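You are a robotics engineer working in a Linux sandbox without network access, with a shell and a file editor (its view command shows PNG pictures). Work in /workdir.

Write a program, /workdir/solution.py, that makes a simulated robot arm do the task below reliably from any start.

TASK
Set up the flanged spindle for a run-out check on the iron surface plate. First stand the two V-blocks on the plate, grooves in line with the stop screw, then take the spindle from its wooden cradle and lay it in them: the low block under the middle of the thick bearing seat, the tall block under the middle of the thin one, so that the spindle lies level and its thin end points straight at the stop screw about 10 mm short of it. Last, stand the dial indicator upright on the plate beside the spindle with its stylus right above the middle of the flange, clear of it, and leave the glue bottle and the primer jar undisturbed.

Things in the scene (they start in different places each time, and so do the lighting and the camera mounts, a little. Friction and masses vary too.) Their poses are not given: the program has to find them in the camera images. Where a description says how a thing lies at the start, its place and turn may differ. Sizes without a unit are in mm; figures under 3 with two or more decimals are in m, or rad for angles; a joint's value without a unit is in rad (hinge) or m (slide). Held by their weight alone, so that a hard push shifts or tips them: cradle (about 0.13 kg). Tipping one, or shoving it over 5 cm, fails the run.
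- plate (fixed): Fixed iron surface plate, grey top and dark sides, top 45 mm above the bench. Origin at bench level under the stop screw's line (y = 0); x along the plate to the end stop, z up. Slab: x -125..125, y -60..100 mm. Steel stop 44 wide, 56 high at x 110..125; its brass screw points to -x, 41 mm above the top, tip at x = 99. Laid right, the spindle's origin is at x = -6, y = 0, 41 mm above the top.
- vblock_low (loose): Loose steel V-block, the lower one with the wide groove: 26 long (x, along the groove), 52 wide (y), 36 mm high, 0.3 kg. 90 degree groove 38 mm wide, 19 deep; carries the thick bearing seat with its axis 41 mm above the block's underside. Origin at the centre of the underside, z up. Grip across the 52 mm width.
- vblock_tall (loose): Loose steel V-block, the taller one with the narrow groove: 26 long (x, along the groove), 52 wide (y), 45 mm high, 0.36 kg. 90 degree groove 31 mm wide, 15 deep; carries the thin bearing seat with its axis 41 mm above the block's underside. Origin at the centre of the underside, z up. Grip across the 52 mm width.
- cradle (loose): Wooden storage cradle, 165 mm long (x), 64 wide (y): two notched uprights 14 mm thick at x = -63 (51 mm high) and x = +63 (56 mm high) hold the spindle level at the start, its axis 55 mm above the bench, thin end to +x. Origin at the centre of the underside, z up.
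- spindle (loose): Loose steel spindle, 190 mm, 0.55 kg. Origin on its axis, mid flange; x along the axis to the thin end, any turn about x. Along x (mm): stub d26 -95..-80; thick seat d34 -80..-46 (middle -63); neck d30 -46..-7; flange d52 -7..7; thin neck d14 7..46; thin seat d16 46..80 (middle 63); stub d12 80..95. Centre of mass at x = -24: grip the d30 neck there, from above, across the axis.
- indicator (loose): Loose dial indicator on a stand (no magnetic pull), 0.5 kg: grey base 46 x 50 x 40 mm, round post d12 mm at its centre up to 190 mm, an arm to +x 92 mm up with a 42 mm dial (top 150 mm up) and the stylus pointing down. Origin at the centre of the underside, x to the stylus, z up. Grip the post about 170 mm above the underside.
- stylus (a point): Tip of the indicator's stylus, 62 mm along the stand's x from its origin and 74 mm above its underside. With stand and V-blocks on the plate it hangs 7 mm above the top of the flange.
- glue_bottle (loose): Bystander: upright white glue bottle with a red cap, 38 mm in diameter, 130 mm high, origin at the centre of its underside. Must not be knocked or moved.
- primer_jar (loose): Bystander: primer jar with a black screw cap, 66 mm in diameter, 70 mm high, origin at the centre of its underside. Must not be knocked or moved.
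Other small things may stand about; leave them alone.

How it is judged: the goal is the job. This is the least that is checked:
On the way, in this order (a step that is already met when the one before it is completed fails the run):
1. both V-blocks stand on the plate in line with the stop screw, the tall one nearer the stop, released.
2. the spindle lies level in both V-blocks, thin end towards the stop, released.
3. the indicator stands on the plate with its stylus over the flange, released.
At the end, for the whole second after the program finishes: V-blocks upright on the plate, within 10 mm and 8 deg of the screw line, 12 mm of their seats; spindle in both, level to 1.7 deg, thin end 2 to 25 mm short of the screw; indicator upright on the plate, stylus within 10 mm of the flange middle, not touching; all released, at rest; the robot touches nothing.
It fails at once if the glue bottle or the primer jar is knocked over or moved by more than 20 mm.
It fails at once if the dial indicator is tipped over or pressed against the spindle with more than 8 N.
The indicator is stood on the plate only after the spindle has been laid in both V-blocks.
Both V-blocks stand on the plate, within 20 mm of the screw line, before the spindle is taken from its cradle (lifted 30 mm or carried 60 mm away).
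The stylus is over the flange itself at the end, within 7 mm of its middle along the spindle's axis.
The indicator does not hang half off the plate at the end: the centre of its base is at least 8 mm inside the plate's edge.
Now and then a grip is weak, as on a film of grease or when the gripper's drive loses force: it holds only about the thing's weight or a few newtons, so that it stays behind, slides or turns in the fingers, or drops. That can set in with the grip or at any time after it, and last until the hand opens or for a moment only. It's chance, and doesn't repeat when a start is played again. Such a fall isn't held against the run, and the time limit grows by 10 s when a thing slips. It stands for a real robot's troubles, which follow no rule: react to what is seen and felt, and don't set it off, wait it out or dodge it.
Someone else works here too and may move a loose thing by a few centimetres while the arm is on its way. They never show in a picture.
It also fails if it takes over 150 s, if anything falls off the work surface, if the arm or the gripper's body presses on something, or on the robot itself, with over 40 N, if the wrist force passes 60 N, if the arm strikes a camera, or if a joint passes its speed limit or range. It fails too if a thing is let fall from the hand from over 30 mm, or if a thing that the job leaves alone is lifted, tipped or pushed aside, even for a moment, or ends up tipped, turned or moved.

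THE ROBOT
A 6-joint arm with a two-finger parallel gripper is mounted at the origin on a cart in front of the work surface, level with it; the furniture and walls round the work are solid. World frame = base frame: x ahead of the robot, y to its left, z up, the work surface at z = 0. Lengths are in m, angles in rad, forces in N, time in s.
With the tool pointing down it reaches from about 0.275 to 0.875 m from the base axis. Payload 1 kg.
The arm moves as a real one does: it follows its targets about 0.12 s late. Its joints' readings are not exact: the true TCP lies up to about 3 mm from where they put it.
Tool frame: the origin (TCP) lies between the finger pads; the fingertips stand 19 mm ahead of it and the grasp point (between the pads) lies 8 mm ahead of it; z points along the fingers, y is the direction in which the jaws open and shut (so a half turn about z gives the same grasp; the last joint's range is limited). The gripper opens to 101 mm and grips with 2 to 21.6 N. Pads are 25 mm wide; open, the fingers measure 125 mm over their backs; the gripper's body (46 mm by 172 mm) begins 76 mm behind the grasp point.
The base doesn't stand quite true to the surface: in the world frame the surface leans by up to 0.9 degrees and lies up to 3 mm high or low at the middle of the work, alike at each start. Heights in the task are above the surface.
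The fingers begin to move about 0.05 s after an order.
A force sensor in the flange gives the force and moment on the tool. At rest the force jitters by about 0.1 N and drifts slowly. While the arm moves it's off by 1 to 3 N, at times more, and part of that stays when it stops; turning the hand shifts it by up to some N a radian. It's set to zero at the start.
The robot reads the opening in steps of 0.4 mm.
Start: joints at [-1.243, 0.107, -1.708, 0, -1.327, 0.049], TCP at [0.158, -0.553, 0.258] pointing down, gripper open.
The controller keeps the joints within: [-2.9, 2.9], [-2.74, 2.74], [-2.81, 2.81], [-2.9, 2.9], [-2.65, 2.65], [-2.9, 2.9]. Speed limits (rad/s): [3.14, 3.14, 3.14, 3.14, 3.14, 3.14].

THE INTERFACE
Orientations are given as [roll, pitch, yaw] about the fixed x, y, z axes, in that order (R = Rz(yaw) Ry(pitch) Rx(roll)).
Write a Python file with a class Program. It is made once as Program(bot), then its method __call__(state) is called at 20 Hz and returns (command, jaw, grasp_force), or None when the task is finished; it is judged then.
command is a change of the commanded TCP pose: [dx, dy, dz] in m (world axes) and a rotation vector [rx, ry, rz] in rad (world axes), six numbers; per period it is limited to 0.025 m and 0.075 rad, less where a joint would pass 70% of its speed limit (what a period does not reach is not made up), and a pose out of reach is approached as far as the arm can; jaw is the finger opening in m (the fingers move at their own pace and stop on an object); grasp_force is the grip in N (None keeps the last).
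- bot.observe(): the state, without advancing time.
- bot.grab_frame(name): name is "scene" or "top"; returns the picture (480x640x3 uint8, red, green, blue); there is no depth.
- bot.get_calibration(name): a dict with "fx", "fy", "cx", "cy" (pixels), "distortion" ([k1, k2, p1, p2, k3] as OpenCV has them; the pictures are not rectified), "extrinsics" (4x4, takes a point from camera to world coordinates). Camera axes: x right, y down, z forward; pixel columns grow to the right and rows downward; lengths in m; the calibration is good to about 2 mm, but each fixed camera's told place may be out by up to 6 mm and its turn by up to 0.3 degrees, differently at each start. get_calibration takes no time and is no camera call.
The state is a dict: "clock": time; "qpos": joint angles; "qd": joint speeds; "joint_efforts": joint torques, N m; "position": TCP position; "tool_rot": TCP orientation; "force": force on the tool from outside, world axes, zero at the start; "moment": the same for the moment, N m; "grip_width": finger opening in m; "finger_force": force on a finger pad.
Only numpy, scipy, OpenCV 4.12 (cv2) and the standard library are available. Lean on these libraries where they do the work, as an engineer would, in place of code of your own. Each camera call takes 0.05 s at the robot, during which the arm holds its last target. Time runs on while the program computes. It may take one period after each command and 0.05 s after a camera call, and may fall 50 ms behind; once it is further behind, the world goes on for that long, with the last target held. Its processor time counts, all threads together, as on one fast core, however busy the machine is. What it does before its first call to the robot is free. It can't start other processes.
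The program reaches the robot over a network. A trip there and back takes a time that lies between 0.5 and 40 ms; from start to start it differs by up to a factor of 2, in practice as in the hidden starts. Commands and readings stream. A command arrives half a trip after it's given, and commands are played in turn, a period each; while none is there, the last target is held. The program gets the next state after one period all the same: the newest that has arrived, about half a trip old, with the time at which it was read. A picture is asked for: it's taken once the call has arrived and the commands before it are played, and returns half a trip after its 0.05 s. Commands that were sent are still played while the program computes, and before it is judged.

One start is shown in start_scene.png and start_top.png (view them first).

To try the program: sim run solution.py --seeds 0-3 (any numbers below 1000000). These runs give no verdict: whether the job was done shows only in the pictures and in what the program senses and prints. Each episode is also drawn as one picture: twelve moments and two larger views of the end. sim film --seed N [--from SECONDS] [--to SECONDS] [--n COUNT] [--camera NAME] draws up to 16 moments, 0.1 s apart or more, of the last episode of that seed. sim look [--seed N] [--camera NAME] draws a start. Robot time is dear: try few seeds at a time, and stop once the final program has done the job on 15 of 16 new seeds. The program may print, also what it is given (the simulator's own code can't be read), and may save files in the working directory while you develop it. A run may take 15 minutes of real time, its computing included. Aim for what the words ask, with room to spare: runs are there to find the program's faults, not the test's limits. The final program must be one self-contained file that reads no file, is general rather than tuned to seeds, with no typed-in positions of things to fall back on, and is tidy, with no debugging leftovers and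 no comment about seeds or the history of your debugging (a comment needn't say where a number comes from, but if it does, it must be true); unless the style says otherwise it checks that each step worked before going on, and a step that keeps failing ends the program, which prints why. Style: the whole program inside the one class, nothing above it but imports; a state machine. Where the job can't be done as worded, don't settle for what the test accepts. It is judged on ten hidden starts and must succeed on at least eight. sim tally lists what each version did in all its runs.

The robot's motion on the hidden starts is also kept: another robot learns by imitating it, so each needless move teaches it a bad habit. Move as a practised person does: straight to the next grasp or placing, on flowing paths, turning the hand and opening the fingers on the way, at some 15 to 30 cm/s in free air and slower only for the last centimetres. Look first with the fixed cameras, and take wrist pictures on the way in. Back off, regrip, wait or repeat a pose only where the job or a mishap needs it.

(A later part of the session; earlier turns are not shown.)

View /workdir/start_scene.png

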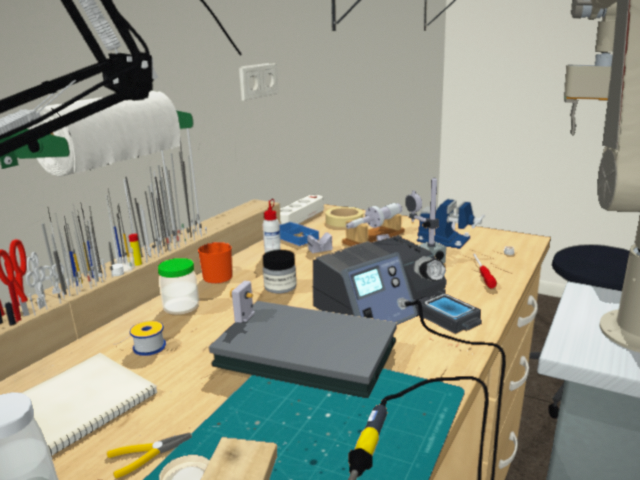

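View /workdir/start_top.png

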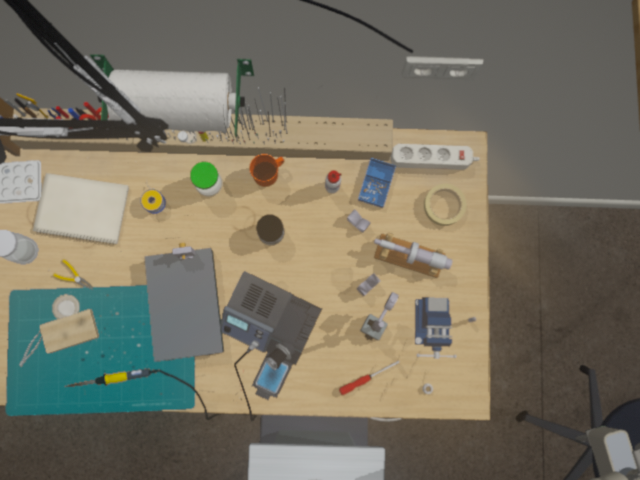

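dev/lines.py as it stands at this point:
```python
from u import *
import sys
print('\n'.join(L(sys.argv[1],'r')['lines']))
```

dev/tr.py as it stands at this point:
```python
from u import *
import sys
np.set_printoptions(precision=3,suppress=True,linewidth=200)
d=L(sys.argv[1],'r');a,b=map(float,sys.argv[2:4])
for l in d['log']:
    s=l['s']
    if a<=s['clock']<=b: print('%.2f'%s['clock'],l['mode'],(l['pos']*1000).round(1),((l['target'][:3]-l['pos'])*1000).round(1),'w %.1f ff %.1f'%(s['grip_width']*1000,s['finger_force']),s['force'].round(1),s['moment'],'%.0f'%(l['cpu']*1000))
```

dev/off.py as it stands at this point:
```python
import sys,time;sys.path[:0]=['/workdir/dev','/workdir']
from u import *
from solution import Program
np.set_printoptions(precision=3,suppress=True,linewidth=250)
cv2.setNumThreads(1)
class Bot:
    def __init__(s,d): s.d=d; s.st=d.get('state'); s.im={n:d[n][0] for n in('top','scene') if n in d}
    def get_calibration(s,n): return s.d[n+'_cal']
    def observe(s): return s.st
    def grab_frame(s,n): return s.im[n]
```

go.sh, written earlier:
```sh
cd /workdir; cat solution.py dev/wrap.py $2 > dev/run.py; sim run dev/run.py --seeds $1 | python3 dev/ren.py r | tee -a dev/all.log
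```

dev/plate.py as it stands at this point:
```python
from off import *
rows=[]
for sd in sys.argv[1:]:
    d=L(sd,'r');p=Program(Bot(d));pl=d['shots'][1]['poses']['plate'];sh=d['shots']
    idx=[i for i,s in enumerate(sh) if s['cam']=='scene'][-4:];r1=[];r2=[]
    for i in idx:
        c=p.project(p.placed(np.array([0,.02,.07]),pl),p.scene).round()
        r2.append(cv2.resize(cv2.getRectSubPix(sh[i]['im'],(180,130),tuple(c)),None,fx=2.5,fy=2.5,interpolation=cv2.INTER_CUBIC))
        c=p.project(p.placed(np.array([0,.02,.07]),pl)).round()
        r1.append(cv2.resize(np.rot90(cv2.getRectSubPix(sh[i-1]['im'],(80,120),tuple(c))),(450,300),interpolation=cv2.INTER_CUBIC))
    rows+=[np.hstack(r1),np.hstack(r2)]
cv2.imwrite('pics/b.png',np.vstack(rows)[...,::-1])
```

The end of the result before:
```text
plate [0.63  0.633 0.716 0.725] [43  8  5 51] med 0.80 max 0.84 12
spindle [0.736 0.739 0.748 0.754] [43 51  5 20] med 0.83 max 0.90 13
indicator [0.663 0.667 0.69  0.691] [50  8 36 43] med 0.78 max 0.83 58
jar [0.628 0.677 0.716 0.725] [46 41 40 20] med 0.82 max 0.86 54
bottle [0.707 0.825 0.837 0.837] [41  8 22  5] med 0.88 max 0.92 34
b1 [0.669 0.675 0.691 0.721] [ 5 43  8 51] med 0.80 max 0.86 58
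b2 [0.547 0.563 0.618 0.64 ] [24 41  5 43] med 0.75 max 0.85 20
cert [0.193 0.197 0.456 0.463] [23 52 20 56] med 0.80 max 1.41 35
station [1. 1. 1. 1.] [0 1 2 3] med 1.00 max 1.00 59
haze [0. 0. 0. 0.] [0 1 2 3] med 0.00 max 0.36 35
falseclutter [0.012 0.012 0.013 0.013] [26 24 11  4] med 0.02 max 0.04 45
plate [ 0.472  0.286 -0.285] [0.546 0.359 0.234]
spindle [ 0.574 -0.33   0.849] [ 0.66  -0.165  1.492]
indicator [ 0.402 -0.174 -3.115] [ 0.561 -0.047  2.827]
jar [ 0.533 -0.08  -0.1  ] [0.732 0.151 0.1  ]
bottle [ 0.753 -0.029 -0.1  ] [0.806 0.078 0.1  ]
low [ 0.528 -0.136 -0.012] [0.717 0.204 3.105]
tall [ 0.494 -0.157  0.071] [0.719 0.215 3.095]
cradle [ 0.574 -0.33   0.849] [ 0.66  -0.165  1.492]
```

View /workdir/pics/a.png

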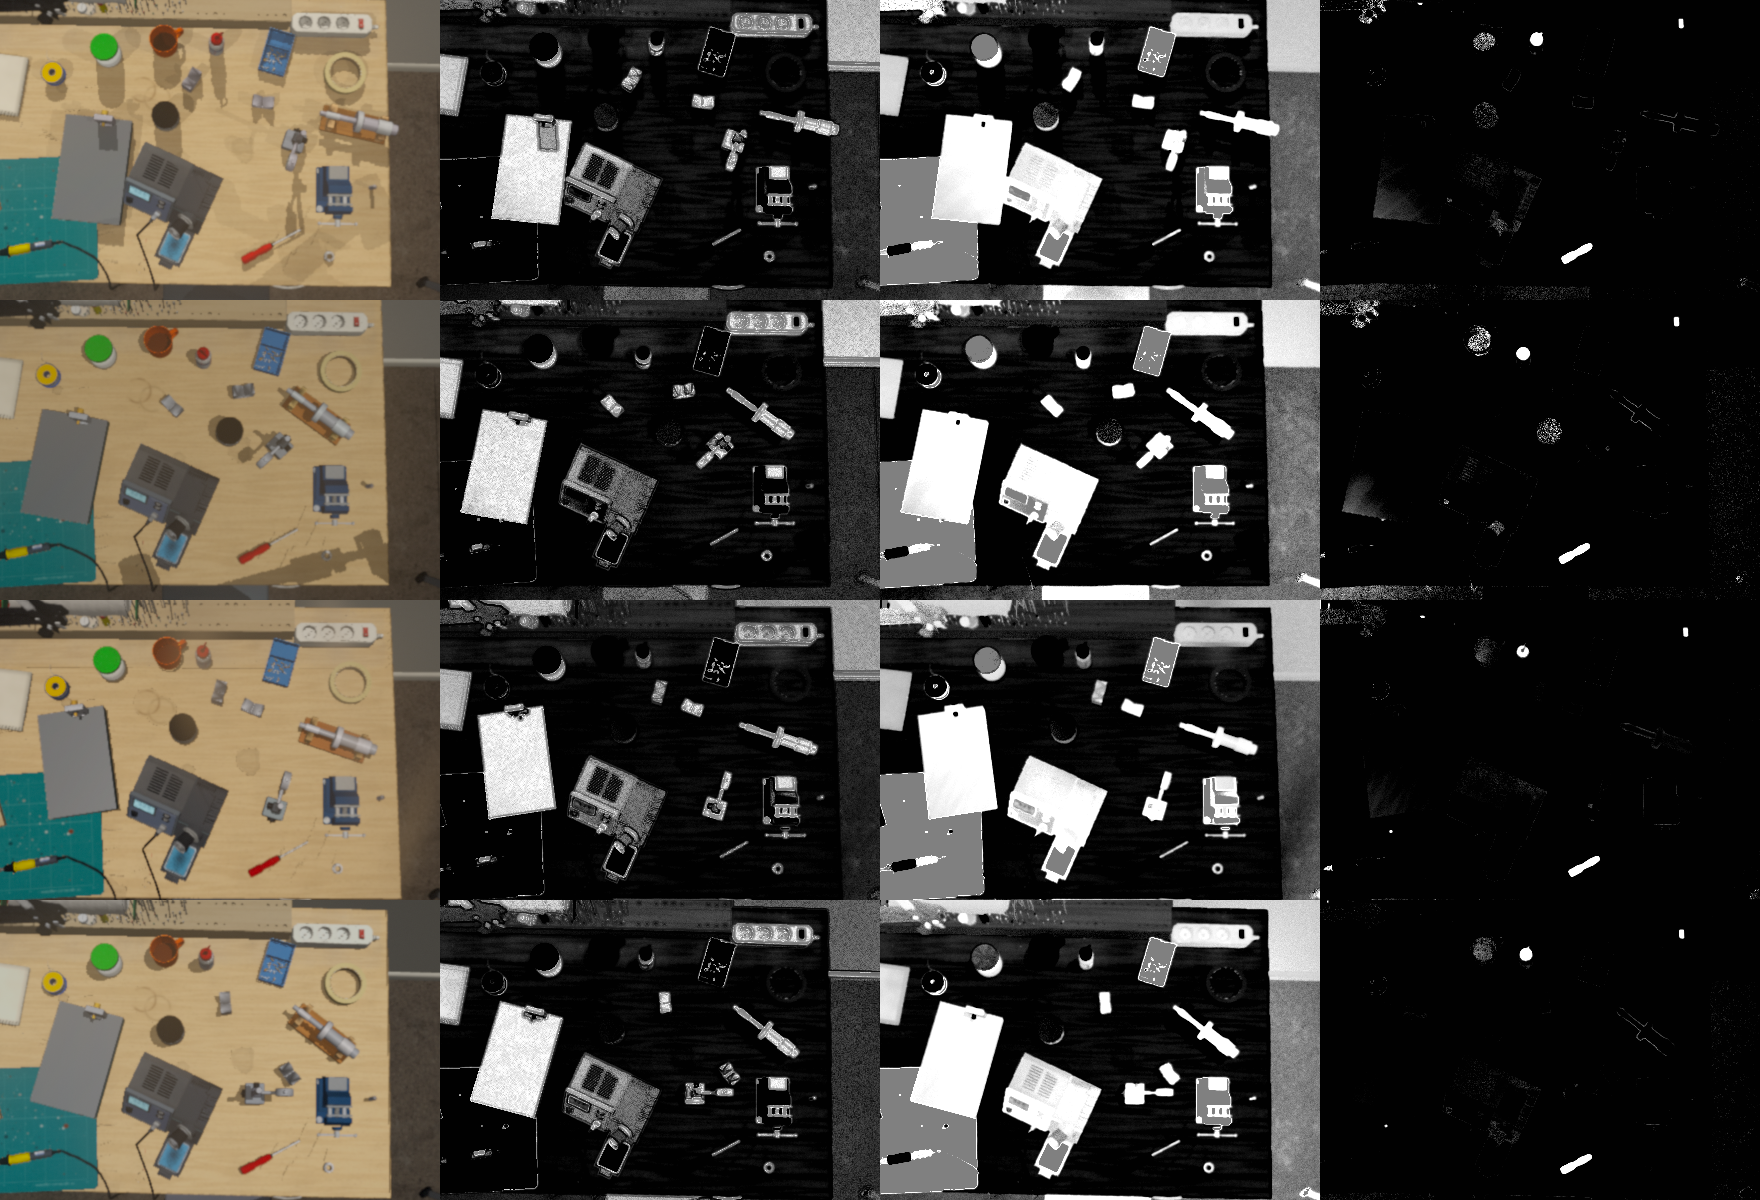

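```bash
cd /workdir; cat > dev/wrap.py <<'E'

import pickle, time, sys
Base = Program
class Rec:
    def __init__(s, bot, own): s.bot, s.own = bot, own
    def get_calibration(s, n): return s.bot.get_calibration(n)
    def observe(s): return s.bot.observe()
    def grab_frame(s, n):
        b = s.bot.observe(); f = s.bot.grab_frame(n); o = s.own
        o.rec['shots'].append(dict(cam=n, im=f, before=b, state=s.bot.observe(), mode=o.state, part=o.part, poses={k: v.copy() for k, v in o.poses.items()}, top=o.top, seated=set(o.seated), target=o.target.copy()))
        return f
class Program(Base):
    def __init__(self, bot):
        self.rec = dict(shots=[], log=[], top_cal=bot.get_calibration('top'), scene_cal=bot.get_calibration('scene'))
        np.set_printoptions(precision=3, suppress=True, linewidth=200, legacy='1.25')
        self.lines=[]; self.brief=[]; self.now=0; self.ended=False; self.hand=np.zeros(5)
        Base.__init__(self, Rec(bot, self))
    def __setattr__(self, k, v):
        if k.startswith('dbg'):
            self.lines.append('      %s %s' % (k, v))
            if k=='dbg2': self.brief.append('[%s %.2f d%s off%s]'%(v[0][:2],v[1],v[2].round(1),v[4][:2].round(1)))
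            if k=='dbg4': self.brief.append('(look %.2f @%.3f)'%(v[0],v[2]))
            if k=='dbg3': self.brief.append('(id %.2f/%.2f)'%v[:2])
        if k=='state':
            g=getattr(self,'grasp',None)
            self.lines.append('%.2f %s %s %s %s' % (self.now, v, self.part, self.hand, g and (g.pick, g.opening, round(g.clearance,3), g.stopover)))
            if v in('approach','recover','finished'): self.brief.append('%.1f:%s/%s'%(self.now,v[:3],self.part and self.part[:2]))
        object.__setattr__(self, k, v)
    def __call__(self, s):
        t = time.process_time(); self.now=s['clock']
        try: out = Base.__call__(self, s)
        except Exception:
            import traceback; traceback.print_exc(file=sys.stdout); out = None
        self.rec['log'].append(dict(s=s, target=self.target.copy(), pos=self.hand[:3].copy(), mode=self.state, part=self.part, jaw=self.jaw, cpu=time.process_time() - t))
        if out is None:
            self.rec['lines']=self.lines; self.rec['poses']=self.poses; self.rec['top']=self.top
            self.bot.grab_frame('top'); self.bot.grab_frame('scene')
            print(' '.join(self.brief))
            f = '/workdir/data/g_%d.pkl' % time.time_ns(); pickle.dump(self.rec, open(f, 'wb')); print('FILE', f)
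        return out
E
bash dev/go.sh 2-3 | grep -v drawn;  bash dev/go.sh 7-10 | grep -v drawn
```

```text
seed 2: ran (32.35 s, 0.33 s of it while the program computed)
  peaks (forces smoothed over 0.04 s; joint_speed as a share of its limit): {'wrist_N': 8.25, 'joint_speed': 0.42}; upsets: ['vblock_low was moved 19 mm at 2.9 s']
  printed:
    0.0:app/ta (look 0.69 @0.187) 7.6:app/lo (look 0.75 @0.189) (id 0.83/0.68) [ta 0.70 d[0.7 0.2] off[2.4 1.6]] 14.3:app/sp (look 0.45 @0.192) [lo 0.87 d[-0.7 -0.2] off[1.  0.3]] 22.9:app/in (look 0.56 @0.250) [sp 0.76 d[ 1.8 -1.7] off[3.1 1.5]] [in 0.56 d[0.4 1.5] off[0.8 0.7]] 30.8:fin/in
seed 3: ran (30.13 s, 0.3 s of it while the program computed)
  peaks (forces smoothed over 0.04 s; joint_speed as a share of its limit): {'wrist_N': 6.39, 'joint_speed': 0.3}; upsets: ['vblock_low was moved 25 mm at 3.2 s']
  printed:
    0.0:app/ta (look 0.66 @0.201) 7.6:app/lo (look 0.72 @0.153) (id 0.81/0.67) [ta 0.98 d[0.7 0.7] off[0.4 0.5]] 13.0:app/sp (look 0.52 @0.133) [lo 0.98 d[-1.4 -0.7] off[3.1 0.7]] 20.7:app/in (look 0.70 @0.251) [sp 0.75 d[ 1.3 -2.1] off[2.7 2.4]] [in 0.74 d[-0.  -1.4] off[0.2 0.9]] 28.6:fin/in
2 run
seed 7: ran (31.9 s, 0.38 s of it while the program computed)
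  peaks (forces smoothed over 0.04 s; joint_speed as a share of its limit): {'wrist_N': 7.74, 'joint_speed': 0.33}
  printed:
    0.0:app/ta (look 0.62 @0.249) 7.8:app/lo (look 0.72 @0.172) (id 1.07/0.83) [ta 1.01 d[ 0.8 -0.6] off[0.5 1.5]] 13.4:app/sp (look 0.53 @0.119) [lo 0.98 d[ 0.9 -1.3] off[1.  1.1]] 21.4:app/in (look 0.79 @0.248) [sp 0.67 d[0.6 0.8] off[1.7 2.3]] [in 0.61 d[-0.5  3.5] off[0.8 1.8]] 30.3:fin/in
seed 8: ran (36.88 s, 0.56 s of it while the program computed)
  peaks (forces smoothed over 0.04 s; joint_speed as a share of its limit): {'wrist_N': 6.64, 'joint_speed': 0.37}; upsets: ['vblock_low was moved 16 mm at 3.8 s']
  printed:
    0.0:app/ta (look 0.57 @0.243) 5.2:rec/ta (look 0.68 @0.170) 6.2:app/ta (look 0.67 @0.138) 8.6:rec/ta (look 0.67 @0.170) 9.6:app/ta (look 0.66 @0.137) 14.3:app/lo (look 0.57 @0.139) (id 0.68/0.48) [ta 0.63 d[-0.8 -0.6] off[2.4 0. ]] 19.9:app/sp (look 0.47 @0.161) [lo 0.64 d[-2.  1.] off[4.2 1.5]] 27.6:app/in (look 0.65 @0.262) [sp 0.79 d[1.5 0.5] off[3.1 0.8]] [in 0.73 d[-0.7  0.1] off[0.4 1.6]] 35.3:fin/in
seed 9: ran (38.85 s, 0.38 s of it while the program computed)
  peaks (forces smoothed over 0.04 s; joint_speed as a share of its limit): {'wrist_N': 8.1, 'joint_speed': 0.39}; upsets: ['vblock_low was moved 22 mm at 10.0 s']
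  printed:
    0.0:app/ta (look 0.52 @0.256) 8.2:app/lo (look 0.73 @0.190) (id 1.13/0.77) [ta 0.84 d[-0.8 -0.6] off[3.  0.7]] 15.1:app/sp (look 0.46 @0.162) [lo 0.87 d[ 2.1 -0.3] off[3.9 0.1]] 23.6:app/in (look 0.73 @0.249) [sp 0.71 d[ 2.7 -1. ] off[4.2 2.4]] [in 0.52 d[0. 0.] off[7.  1.2]] 32.8:app/in [in 0.56 d[-0.9 -1.3] off[0.2 1.4]] 37.3:fin/in
seed 10: ran (32.49 s, 0.42 s of it while the program computed)
  peaks (forces smoothed over 0.04 s; joint_speed as a share of its limit): {'wrist_N': 7.43, 'joint_speed': 0.34}
  printed:
    0.0:app/ta (look 0.69 @0.229) 7.3:app/lo (look 0.74 @0.133) (id 0.48/0.41) [ta 0.57 d[-2.3 -2.6] off[4.2 3.5]] 13.3:app/sp (look 0.51 @0.134) [lo 0.71 d[-3.3  2.2] off[1.4 2.9]] 21.5:app/in (look 0.57 @0.261) [sp 0.69 d[-1.8  1.8] off[0.3 3.3]] [in 0.71 d[-0.7 -0.1] off[1.1 2.1]] 30.9:fin/in
4 run
```

```bash
cd /workdir; python3 dev/lines.py 8 | head -32; python3 dev/tr.py 8 4.3 5.3; python3 dev/tr.py 8 7.7 8.7; python3 dev/lines.py 9 | tail -26
cat > dev/fin.py <<'E'
from off import *
rows=[]
for a in sys.argv[1:]:
    sd,k=(a.split(':')+['-1'])[:2]
    d=L(sd,'r');p=Program(Bot(d));sh=d['shots'];pl=d['poses']['plate'];p.top=d['top']
    i=[i for i,s in enumerate(sh) if s['cam']=='scene'][int(k)]
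    c=p.project(p.placed(np.array([0,.02,.09]),pl),p.scene).round()
    r2=cv2.resize(cv2.getRectSubPix(sh[i]['im'],(180,150),tuple(c)),None,fx=2.4,fy=2.4,interpolation=cv2.INTER_CUBIC)
    X,Y=np.meshgrid(np.linspace(-.14,.14,467),np.linspace(.12,-.096,360))
    r1=cv2.remap(sh[i-1]['im'],p.project(p.placed(np.dstack([X,Y,0*X+.086]),pl)).astype(np.float32),None,cv2.INTER_CUBIC)
    px=lambda x,y:(int((x+.14)/.28*466),int((.12-y)/.216*359))
    for x in(-.101,-.006,.089): cv2.line(r1,px(x,-.06),px(x,-.033),(255,0,0))
    cv2.line(r1,px(-.14,0),px(-.11,0),(255,0,0));cv2.line(r1,px(.135,0),px(.14,0),(255,0,0))
    for dx in(0,):
        q=p.project(p.placed(np.array([-.006,0,.045+.146]),pl));q=p.local(np.r_[p.unproject(q,.086),.086],pl);cv2.drawMarker(r1,px(*q[:2]),(0,255,0),0,7)
    cv2.putText(r1,a,(5,25),0,.8,(255,255,0),2);rows.append(np.hstack([r1,r2]))
if len(rows)%2:rows.append(0*rows[0])
cv2.imwrite('pics/b.png',np.vstack([np.hstack(rows[i:i+2]) for i in range(0,len(rows),2)])[...,::-1])
E
python3 dev/fin.py 9:-3 9 2 3 7 10
```

View /workdir/pics/b.png

```text
0.00 survey None [0. 0. 0. 0. 0.] None
0.00 choose None [ 0.158 -0.551  0.245 -1.293  0.003] None
0.00 approach tall [ 0.158 -0.551  0.245 -1.293  0.003] (array([ 0.603, -0.005,  0.028, -0.137, -0.   ]), 0.08199999999999999, 0.032, False)
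      dbg (0.4076923727989197, array([-2.174, -2.83 ]), 0.3482037427443872)
      dbg4 (0.5652978420257568, array([0.067, 2.425, 0.   , 0.   , 0.   ]), 0.24253001581762)
3.26 descend tall [ 0.539 -0.081  0.198 -0.301 -0.001] (array([ 0.605, -0.002,  0.028, -0.137, -0.   ]), 0.08199999999999999, 0.032, False)
4.36 close tall [ 0.606 -0.002  0.03  -0.137 -0.001] (array([ 0.605, -0.002,  0.028, -0.137, -0.   ]), 0.08199999999999999, 0.032, False)
      dbg (0.42235246300697327, array([0.834, 1.176]), 0.28440538480581673)
4.67 carry tall [ 0.606 -0.003  0.028 -0.137 -0.001] (array([ 0.606, -0.003,  0.028, -0.137, -0.   ]), 0.08199999999999999, 0.032, False)
5.22 recover tall [ 0.602  0.012  0.061 -0.128  0.004] (array([ 0.606, -0.003,  0.028, -0.137, -0.   ]), 0.08199999999999999, 0.032, False)
      dbg (0.3722169101238251, array([0.666, 1.01 ]), 0.6854651485685967)
      dbg5 [[(0.6838297843933105, array([0.602, 0.01 , 0.   , 6.11 , 0.   ])), (0.5235475301742554, array([0.584, 0.01 , 0.013, 0.   , 1.571])), (0.6875128746032715, array([0.602, 0.009, 0.   , 3.055, 0.   ]))]]
      dbg4 (0.6801289319992065, array([0., 0., 0., 0., 0.]), 0.17036891405310006)
6.17 choose tall [ 0.686  0.098  0.119 -0.109  0.001] (array([ 0.606, -0.003,  0.028, -0.137, -0.   ]), 0.08199999999999999, 0.032, False)
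6.17 approach tall [ 0.686  0.098  0.119 -0.109  0.001] (array([ 0.602,  0.01 ,  0.028, -0.119, -0.   ]), 0.08199999999999999, 0.034, False)
      dbg (0.3879702091217041, array([1.387, 1.337]), 0.5155328737073022)
      dbg4 (0.6703017950057983, array([0., 0., 0., 0., 0.]), 0.13818916242116944)
7.04 descend tall [ 0.643  0.052  0.105 -0.117  0.004] (array([ 0.602,  0.01 ,  0.028, -0.119, -0.   ]), 0.08199999999999999, 0.034, False)
7.74 close tall [ 0.602  0.01   0.03  -0.119 -0.001] (array([ 0.602,  0.01 ,  0.028, -0.119, -0.   ]), 0.08199999999999999, 0.034, False)
      dbg (0.42430853843688965, array([-0.255, -0.194]), 0.06670416850275641)
8.06 carry tall [ 0.602  0.01   0.028 -0.117 -0.001] (array([ 0.602,  0.01 ,  0.028, -0.119, -0.   ]), 0.08199999999999999, 0.034, False)
8.61 recover tall [ 0.598  0.024  0.061 -0.11   0.003] (array([ 0.602,  0.01 ,  0.028, -0.119, -0.   ]), 0.08199999999999999, 0.034, False)
      dbg (0.3812653720378876, array([0.261, 0.487]), 0.2084106898020072)
      dbg5 [[(0.6732614040374756, array([0.601, 0.022, 0.   , 2.99 , 0.   ])), (0.5149701833724976, array([0.584, 0.025, 0.013, 6.11 , 1.571])), (0.6706311106681824, array([0.599, 0.022, 0.   , 3.023, 0.   ]))]]
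      dbg4 (0.6703915596008301, array([ 0., -0.,  0.,  0.,  0.]), 0.1702241282964937)
9.56 choose tall [ 0.683  0.11   0.119 -0.092  0.   ] (array([ 0.602,  0.01 ,  0.028, -0.119, -0.   ]), 0.08199999999999999, 0.034, False)
9.56 approach tall [ 0.683  0.11   0.119 -0.092  0.   ] (array([ 0.6  ,  0.022,  0.028, -0.128, -0.   ]), 0.08199999999999999, 0.04, False)
      dbg (0.38512617349624634, array([1.307, 1.29 ]), 0.4843667707819723)
      dbg4 (0.6618803143501282, array([0., 0., 0., 0., 0.]), 0.1366902617385727)
10.42 descend tall [ 0.64   0.064  0.102 -0.113  0.005] (array([ 0.6  ,  0.022,  0.028, -0.128, -0.   ]), 0.08199999999999999, 0.04, False)
11.07 close tall [ 0.601  0.022  0.032 -0.128 -0.001] (array([ 0.6  ,  0.022,  0.028, -0.128, -0.   ]), 0.08199999999999999, 0.04, False)
      dbg (0.43522411584854126, array([-0.266, -0.262]), 0.10652973719947567)
4.31 descend [606.   -2.1  31.9] [-0.9 -0.  -3.9] w 82.1 ff 0.0 [5.4 0.1 0.3] [-0.003 -0.007 -0.065] 1
4.36 close [605.8  -2.1  29.7] [-0.8 -0.  -1.7] w 82.1 ff 0.0 [ 5.   0.  -0.4] [ 0.007 -0.014 -0.058] 0
4.41 close [605.4  -2.2  28.3] [-0.3 -0.  -0.3] w 82.1 ff 0.0 [4.9 0.2 0.1] [ 0.002  0.004 -0.068] 0
4.46 close [605.3  -2.2  28. ] [-0.3 -0.  -0. ] w 79.9 ff 0.0 [4.8 0.1 0.2] [ 0.003  0.011 -0.062] 16
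4.58 close [606.3  -2.1  28.6] [-1.2 -0.1 -0.6] w 65.5 ff 0.0 [4.7 0.4 0.2] [ 0.009 -0.014 -0.057] 0
4.62 close [606.   -2.1  28.4] [-0.9 -0.1 -0.4] w 58.5 ff 0.0 [4.8 0.  0.1] [ 0.001 -0.005 -0.053] 1
4.67 carry [605.9  -2.6  28.2] [-0.9  0.7  1.2] w 51.9 ff 21.9 [5.  1.  0.5] [-0.181 -0.021 -0.047] 9
4.72 carry [605.8  -2.4  28.2] [-0.9  1.   3. ] w 51.9 ff 21.6 [ 4.6 -0.9 -0.3] [-0.27  -0.001 -0.062] 0
4.78 carry [605.8  -1.9  28.2] [-0.9  1.1  5.2] w 51.9 ff 21.6 [ 5.   0.4 -0.1] [-0.085 -0.019 -0.066] 0
4.83 carry [605.8  -1.9  28.2] [-1.   1.8  8.2] w 51.9 ff 21.6 [ 5.8 -0.  -1.5] [-0.119 -0.142 -0.044] 0
4.88 carry [604.6  -1.5  28.4] [ 0.1  2.5 11.7] w 51.9 ff 21.6 [ 5.9  0.  -2.2] [-0.048 -0.097 -0.066] 0
4.92 carry [602.8  -0.9  29.5] [ 1.6  3.4 15.4] w 51.9 ff 21.6 [ 4.8  0.4 -2.6] [-0.031 -0.008 -0.062] 0
4.97 carry [602.2  -0.3  31.7] [ 1.9  5.2 19. ] w 51.9 ff 21.6 [ 4.3 -0.3 -3. ] [-0.062  0.006 -0.056] 0
5.03 carry [602.4   0.5  35.3] [ 1.2  8.4 22.6] w 51.9 ff 21.6 [ 5.1 -1.  -2.9] [-0.082 -0.025 -0.059] 0
5.08 carry [602.1   1.8  39.9] [ 0.7 13.3 26.4] w 51.9 ff 21.6 [ 4.4 -0.6 -3.4] [-0.104 -0.017 -0.069] 0
5.12 carry [601.9   3.9  45.4] [-0.3 20.2 30.2] w 51.9 ff 21.6 [ 4.6 -0.7 -3.2] [-0.12  -0.019 -0.058] 0
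5.17 carry [601.6   7.1  52.2] [-1.3 27.  32.3] w 51.5 ff 21.5 [ 4.5 -1.9 -3.2] [-0.158 -0.016 -0.058] 1
5.22 recover [601.7  12.3  61.1] [-0.7 31.7 31.6] w 39.0 ff 0.0 [ 5.2 -0.6 -1.2] [-0.05   0.016 -0.059] 29
5.28 recover [602.8  20.4  71.7] [ 0.8 32.6 28.1] w 24.7 ff 0.0 [ 4.7  0.4 -1.2] [-0.033 -0.032 -0.062] 0
7.74 close [602.2  10.4  29.7] [-0.7 -0.2 -1.7] w 82.1 ff 0.0 [5.3 0.3 0.3] [ 0.012 -0.009 -0.071] 0
7.79 close [601.8  10.3  28.2] [-0.3 -0.2 -0.2] w 82.1 ff 0.0 [ 4.9  0.4 -0.1] [ 0.002  0.007 -0.054] 0
7.84 close [601.8  10.3  27.9] [-0.3 -0.1  0.1] w 79.9 ff 0.0 [4.5 0.2 0.1] [ 0.001  0.011 -0.059] 15
7.96 close [602.7  10.4  28.5] [-1.2 -0.2 -0.5] w 65.5 ff 0.0 [4.8 0.2 0. ] [ 0.004 -0.014 -0.058] 0
8.01 close [602.4  10.4  28.2] [-0.9 -0.2 -0.2] w 58.5 ff 0.0 [5.1 0.1 0.2] [ 0.006 -0.004 -0.057] 0
8.06 carry [602.2  10.   28. ] [-0.7  0.5  1.5] w 51.9 ff 21.6 [ 4.9 -0.5  1.5] [-0.251 -0.024 -0.042] 8
8.11 carry [602.2  10.1  28. ] [-0.8  0.9  3.2] w 51.9 ff 21.6 [ 4.8 -0.2  0. ] [-0.1   -0.    -0.049] 0
8.16 carry [602.2  10.2  28. ] [-0.8  1.3  5.5] w 51.9 ff 21.6 [ 5.3 -0.7 -0.5] [-0.183 -0.029 -0.048] 0
8.21 carry [602.1  10.2  28. ] [-0.9  2.1  8.4] w 51.9 ff 21.6 [ 5.6 -0.8 -1.8] [-0.081 -0.14  -0.049] 0
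8.26 carry [600.7  10.5  28.1] [ 0.4  2.8 12.1] w 51.9 ff 21.6 [ 5.6  0.2 -2.3] [-0.026 -0.104 -0.064] 0
8.31 carry [599.1  11.   29.4] [ 1.8  3.9 15.4] w 51.9 ff 12.1 [ 4.7 -0.2 -1.9] [-0.053  0.019 -0.061] 0
8.36 carry [599.3  11.4  32.5] [ 1.3  5.9 18.3] w 51.9 ff 11.3 [ 4.9 -0.1 -2.2] [-0.101  0.018 -0.058] 0
8.41 carry [599.8  12.2  36.5] [ 0.3  9.  21.5] w 51.9 ff 11.3 [ 5.4 -1.  -2.2] [-0.145 -0.036 -0.056] 0
8.46 carry [599.4  13.7  40.9] [-0.1 13.6 25.5] w 51.9 ff 11.2 [ 5.3 -0.4 -2.4] [-0.147 -0.017 -0.061] 0
8.51 carry [599.   15.9  46.2] [-0.8 20.3 29.8] w 51.9 ff 11.2 [ 4.7 -0.8 -2.3] [-0.158 -0.018 -0.059] 0
8.56 carry [598.5  19.   52.8] [-1.6 27.  32.1] w 51.5 ff 11.2 [ 4.2 -1.3 -2.5] [-0.21  -0.007 -0.054] 0
8.61 recover [598.4  24.5  61.3] [-0.9 31.3 32. ] w 38.3 ff 0.0 [ 5.4 -0.4 -0.3] [-0.076 -0.003 -0.064] 30
8.66 recover [598.9  32.6  71.4] [ 1.4 32.1 29.1] w 23.9 ff 0.0 [ 4.8  0.  -0.8] [-0.035 -0.024 -0.065] 0
23.65 choose spindle [ 0.51   0.306  0.084  0.126 -0.009] (array([ 0.601, -0.312,  0.052,  1.442,  0.   ]), 0.068, 0.018, False)
23.65 approach indicator [ 0.51   0.306  0.084  0.126 -0.009] (array([ 0.494, -0.159,  0.169,  0.42 , -0.   ]), 0.05, 0.054, False)
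      dbg (0.3441661298274994, array([ 0.409, -0.337]), 0.04154350611340556)
      dbg4 (0.7323578596115112, array([-0., -0.,  0.,  0.,  0.]), 0.24911424750742223)
25.77 descend indicator [ 0.497 -0.081  0.23   0.366 -0.006] (array([ 0.494, -0.159,  0.169,  0.42 , -0.   ]), 0.05, 0.054, False)
26.47 close indicator [ 0.494 -0.158  0.172  0.421 -0.001] (array([ 0.494, -0.159,  0.169,  0.42 , -0.   ]), 0.05, 0.054, False)
      dbg (0.32903847098350525, array([ 0.129, -0.381]), 0.11772771709187961)
      dbg2 ('spindle', 0.7116839, array([ 2.691, -1.043]), 0.023999999999999994, array([4.243, 2.368, 0.   ]))
26.89 carry indicator [ 0.494 -0.158  0.169  0.42  -0.001] (array([ 0.494, -0.158,  0.169,  0.42 , -0.   ]), 0.05, 0.054, False)
31.49 release indicator [0.526 0.37  0.214 3.27  0.005] (array([ 0.494, -0.158,  0.169,  0.42 , -0.   ]), 0.05, 0.054, False)
      dbg (0.3769940435886383, array([0.706, 0.333]), 0.4128503497200934)
31.66 choose indicator [0.526 0.37  0.213 3.27  0.005] (array([ 0.494, -0.158,  0.169,  0.42 , -0.   ]), 0.05, 0.054, False)
31.66 inspect indicator [0.526 0.37  0.213 3.27  0.005] (array([ 0.494, -0.158,  0.169,  0.42 , -0.   ]), 0.05, 0.054, False)
      dbg2 ('indicator', 0.5168635, array([0., 0.]), 0.08999999999999986, array([7.011, 1.159, 0.   ]))
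32.76 choose indicator [0.527 0.41  0.285 3.065 0.002] (array([ 0.494, -0.158,  0.169,  0.42 , -0.   ]), 0.05, 0.054, False)
32.76 approach indicator [0.527 0.41  0.285 3.065 0.002] (array([ 0.526,  0.37 ,  0.214,  1.789, -0.   ]), 0.05, 0.092, False)
32.76 descend indicator [0.527 0.41  0.285 3.065 0.002] (array([ 0.526,  0.37 ,  0.214,  1.789, -0.   ]), 0.05, 0.092, False)
34.65 close indicator [ 0.527  0.371  0.216  1.801 -0.   ] (array([ 0.526,  0.37 ,  0.214,  1.789, -0.   ]), 0.05, 0.092, False)
      dbg (0.33188721537590027, array([0.55 , 0.655]), 0.5287665569451382)
35.07 carry indicator [ 0.527  0.37   0.214  1.789 -0.   ] (array([ 0.527,  0.37 ,  0.214,  1.789, -0.   ]), 0.05, 0.092, False)
36.87 release indicator [ 0.527  0.37   0.214  1.7   -0.001] (array([ 0.527,  0.37 ,  0.214,  1.789, -0.   ]), 0.05, 0.092, False)
      dbg (0.33165112137794495, array([0.954, 0.799]), 1.17184882107767)
37.03 choose indicator [ 0.527  0.37   0.213  1.699 -0.002] (array([ 0.527,  0.37 ,  0.214,  1.789, -0.   ]), 0.05, 0.092, False)
37.03 inspect indicator [ 0.527  0.37   0.213  1.699 -0.002] (array([ 0.527,  0.37 ,  0.214,  1.789, -0.   ]), 0.05, 0.092, False)
      dbg2 ('indicator', 0.5560315, array([-0.873, -1.299]), 0.0, array([0.17 , 1.384, 0.   ]))
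37.28 finished indicator [ 0.527  0.37   0.214  1.699 -0.001] (array([ 0.527,  0.37 ,  0.214,  1.789, -0.   ]), 0.05, 0.092, False)
Traceback (most recent call last):
  File "/workdir/dev/fin.py", line 5, in <module>
    d=L(sd,'r');p=Program(Bot(d));sh=d['shots'];pl=d['poses']['plate'];p.top=d['top']
                          ~~~^^^
  File "/workdir/dev/off.py", line 7, in __init__
    def __init__(s,d): s.d=d; s.st=d.get('state'); s.im={n:d[n][0] for n in('top','scene') if n in d}
                                                           ~~~~^^^
TypeError: 'types.SimpleNamespace' object is not subscriptable
```

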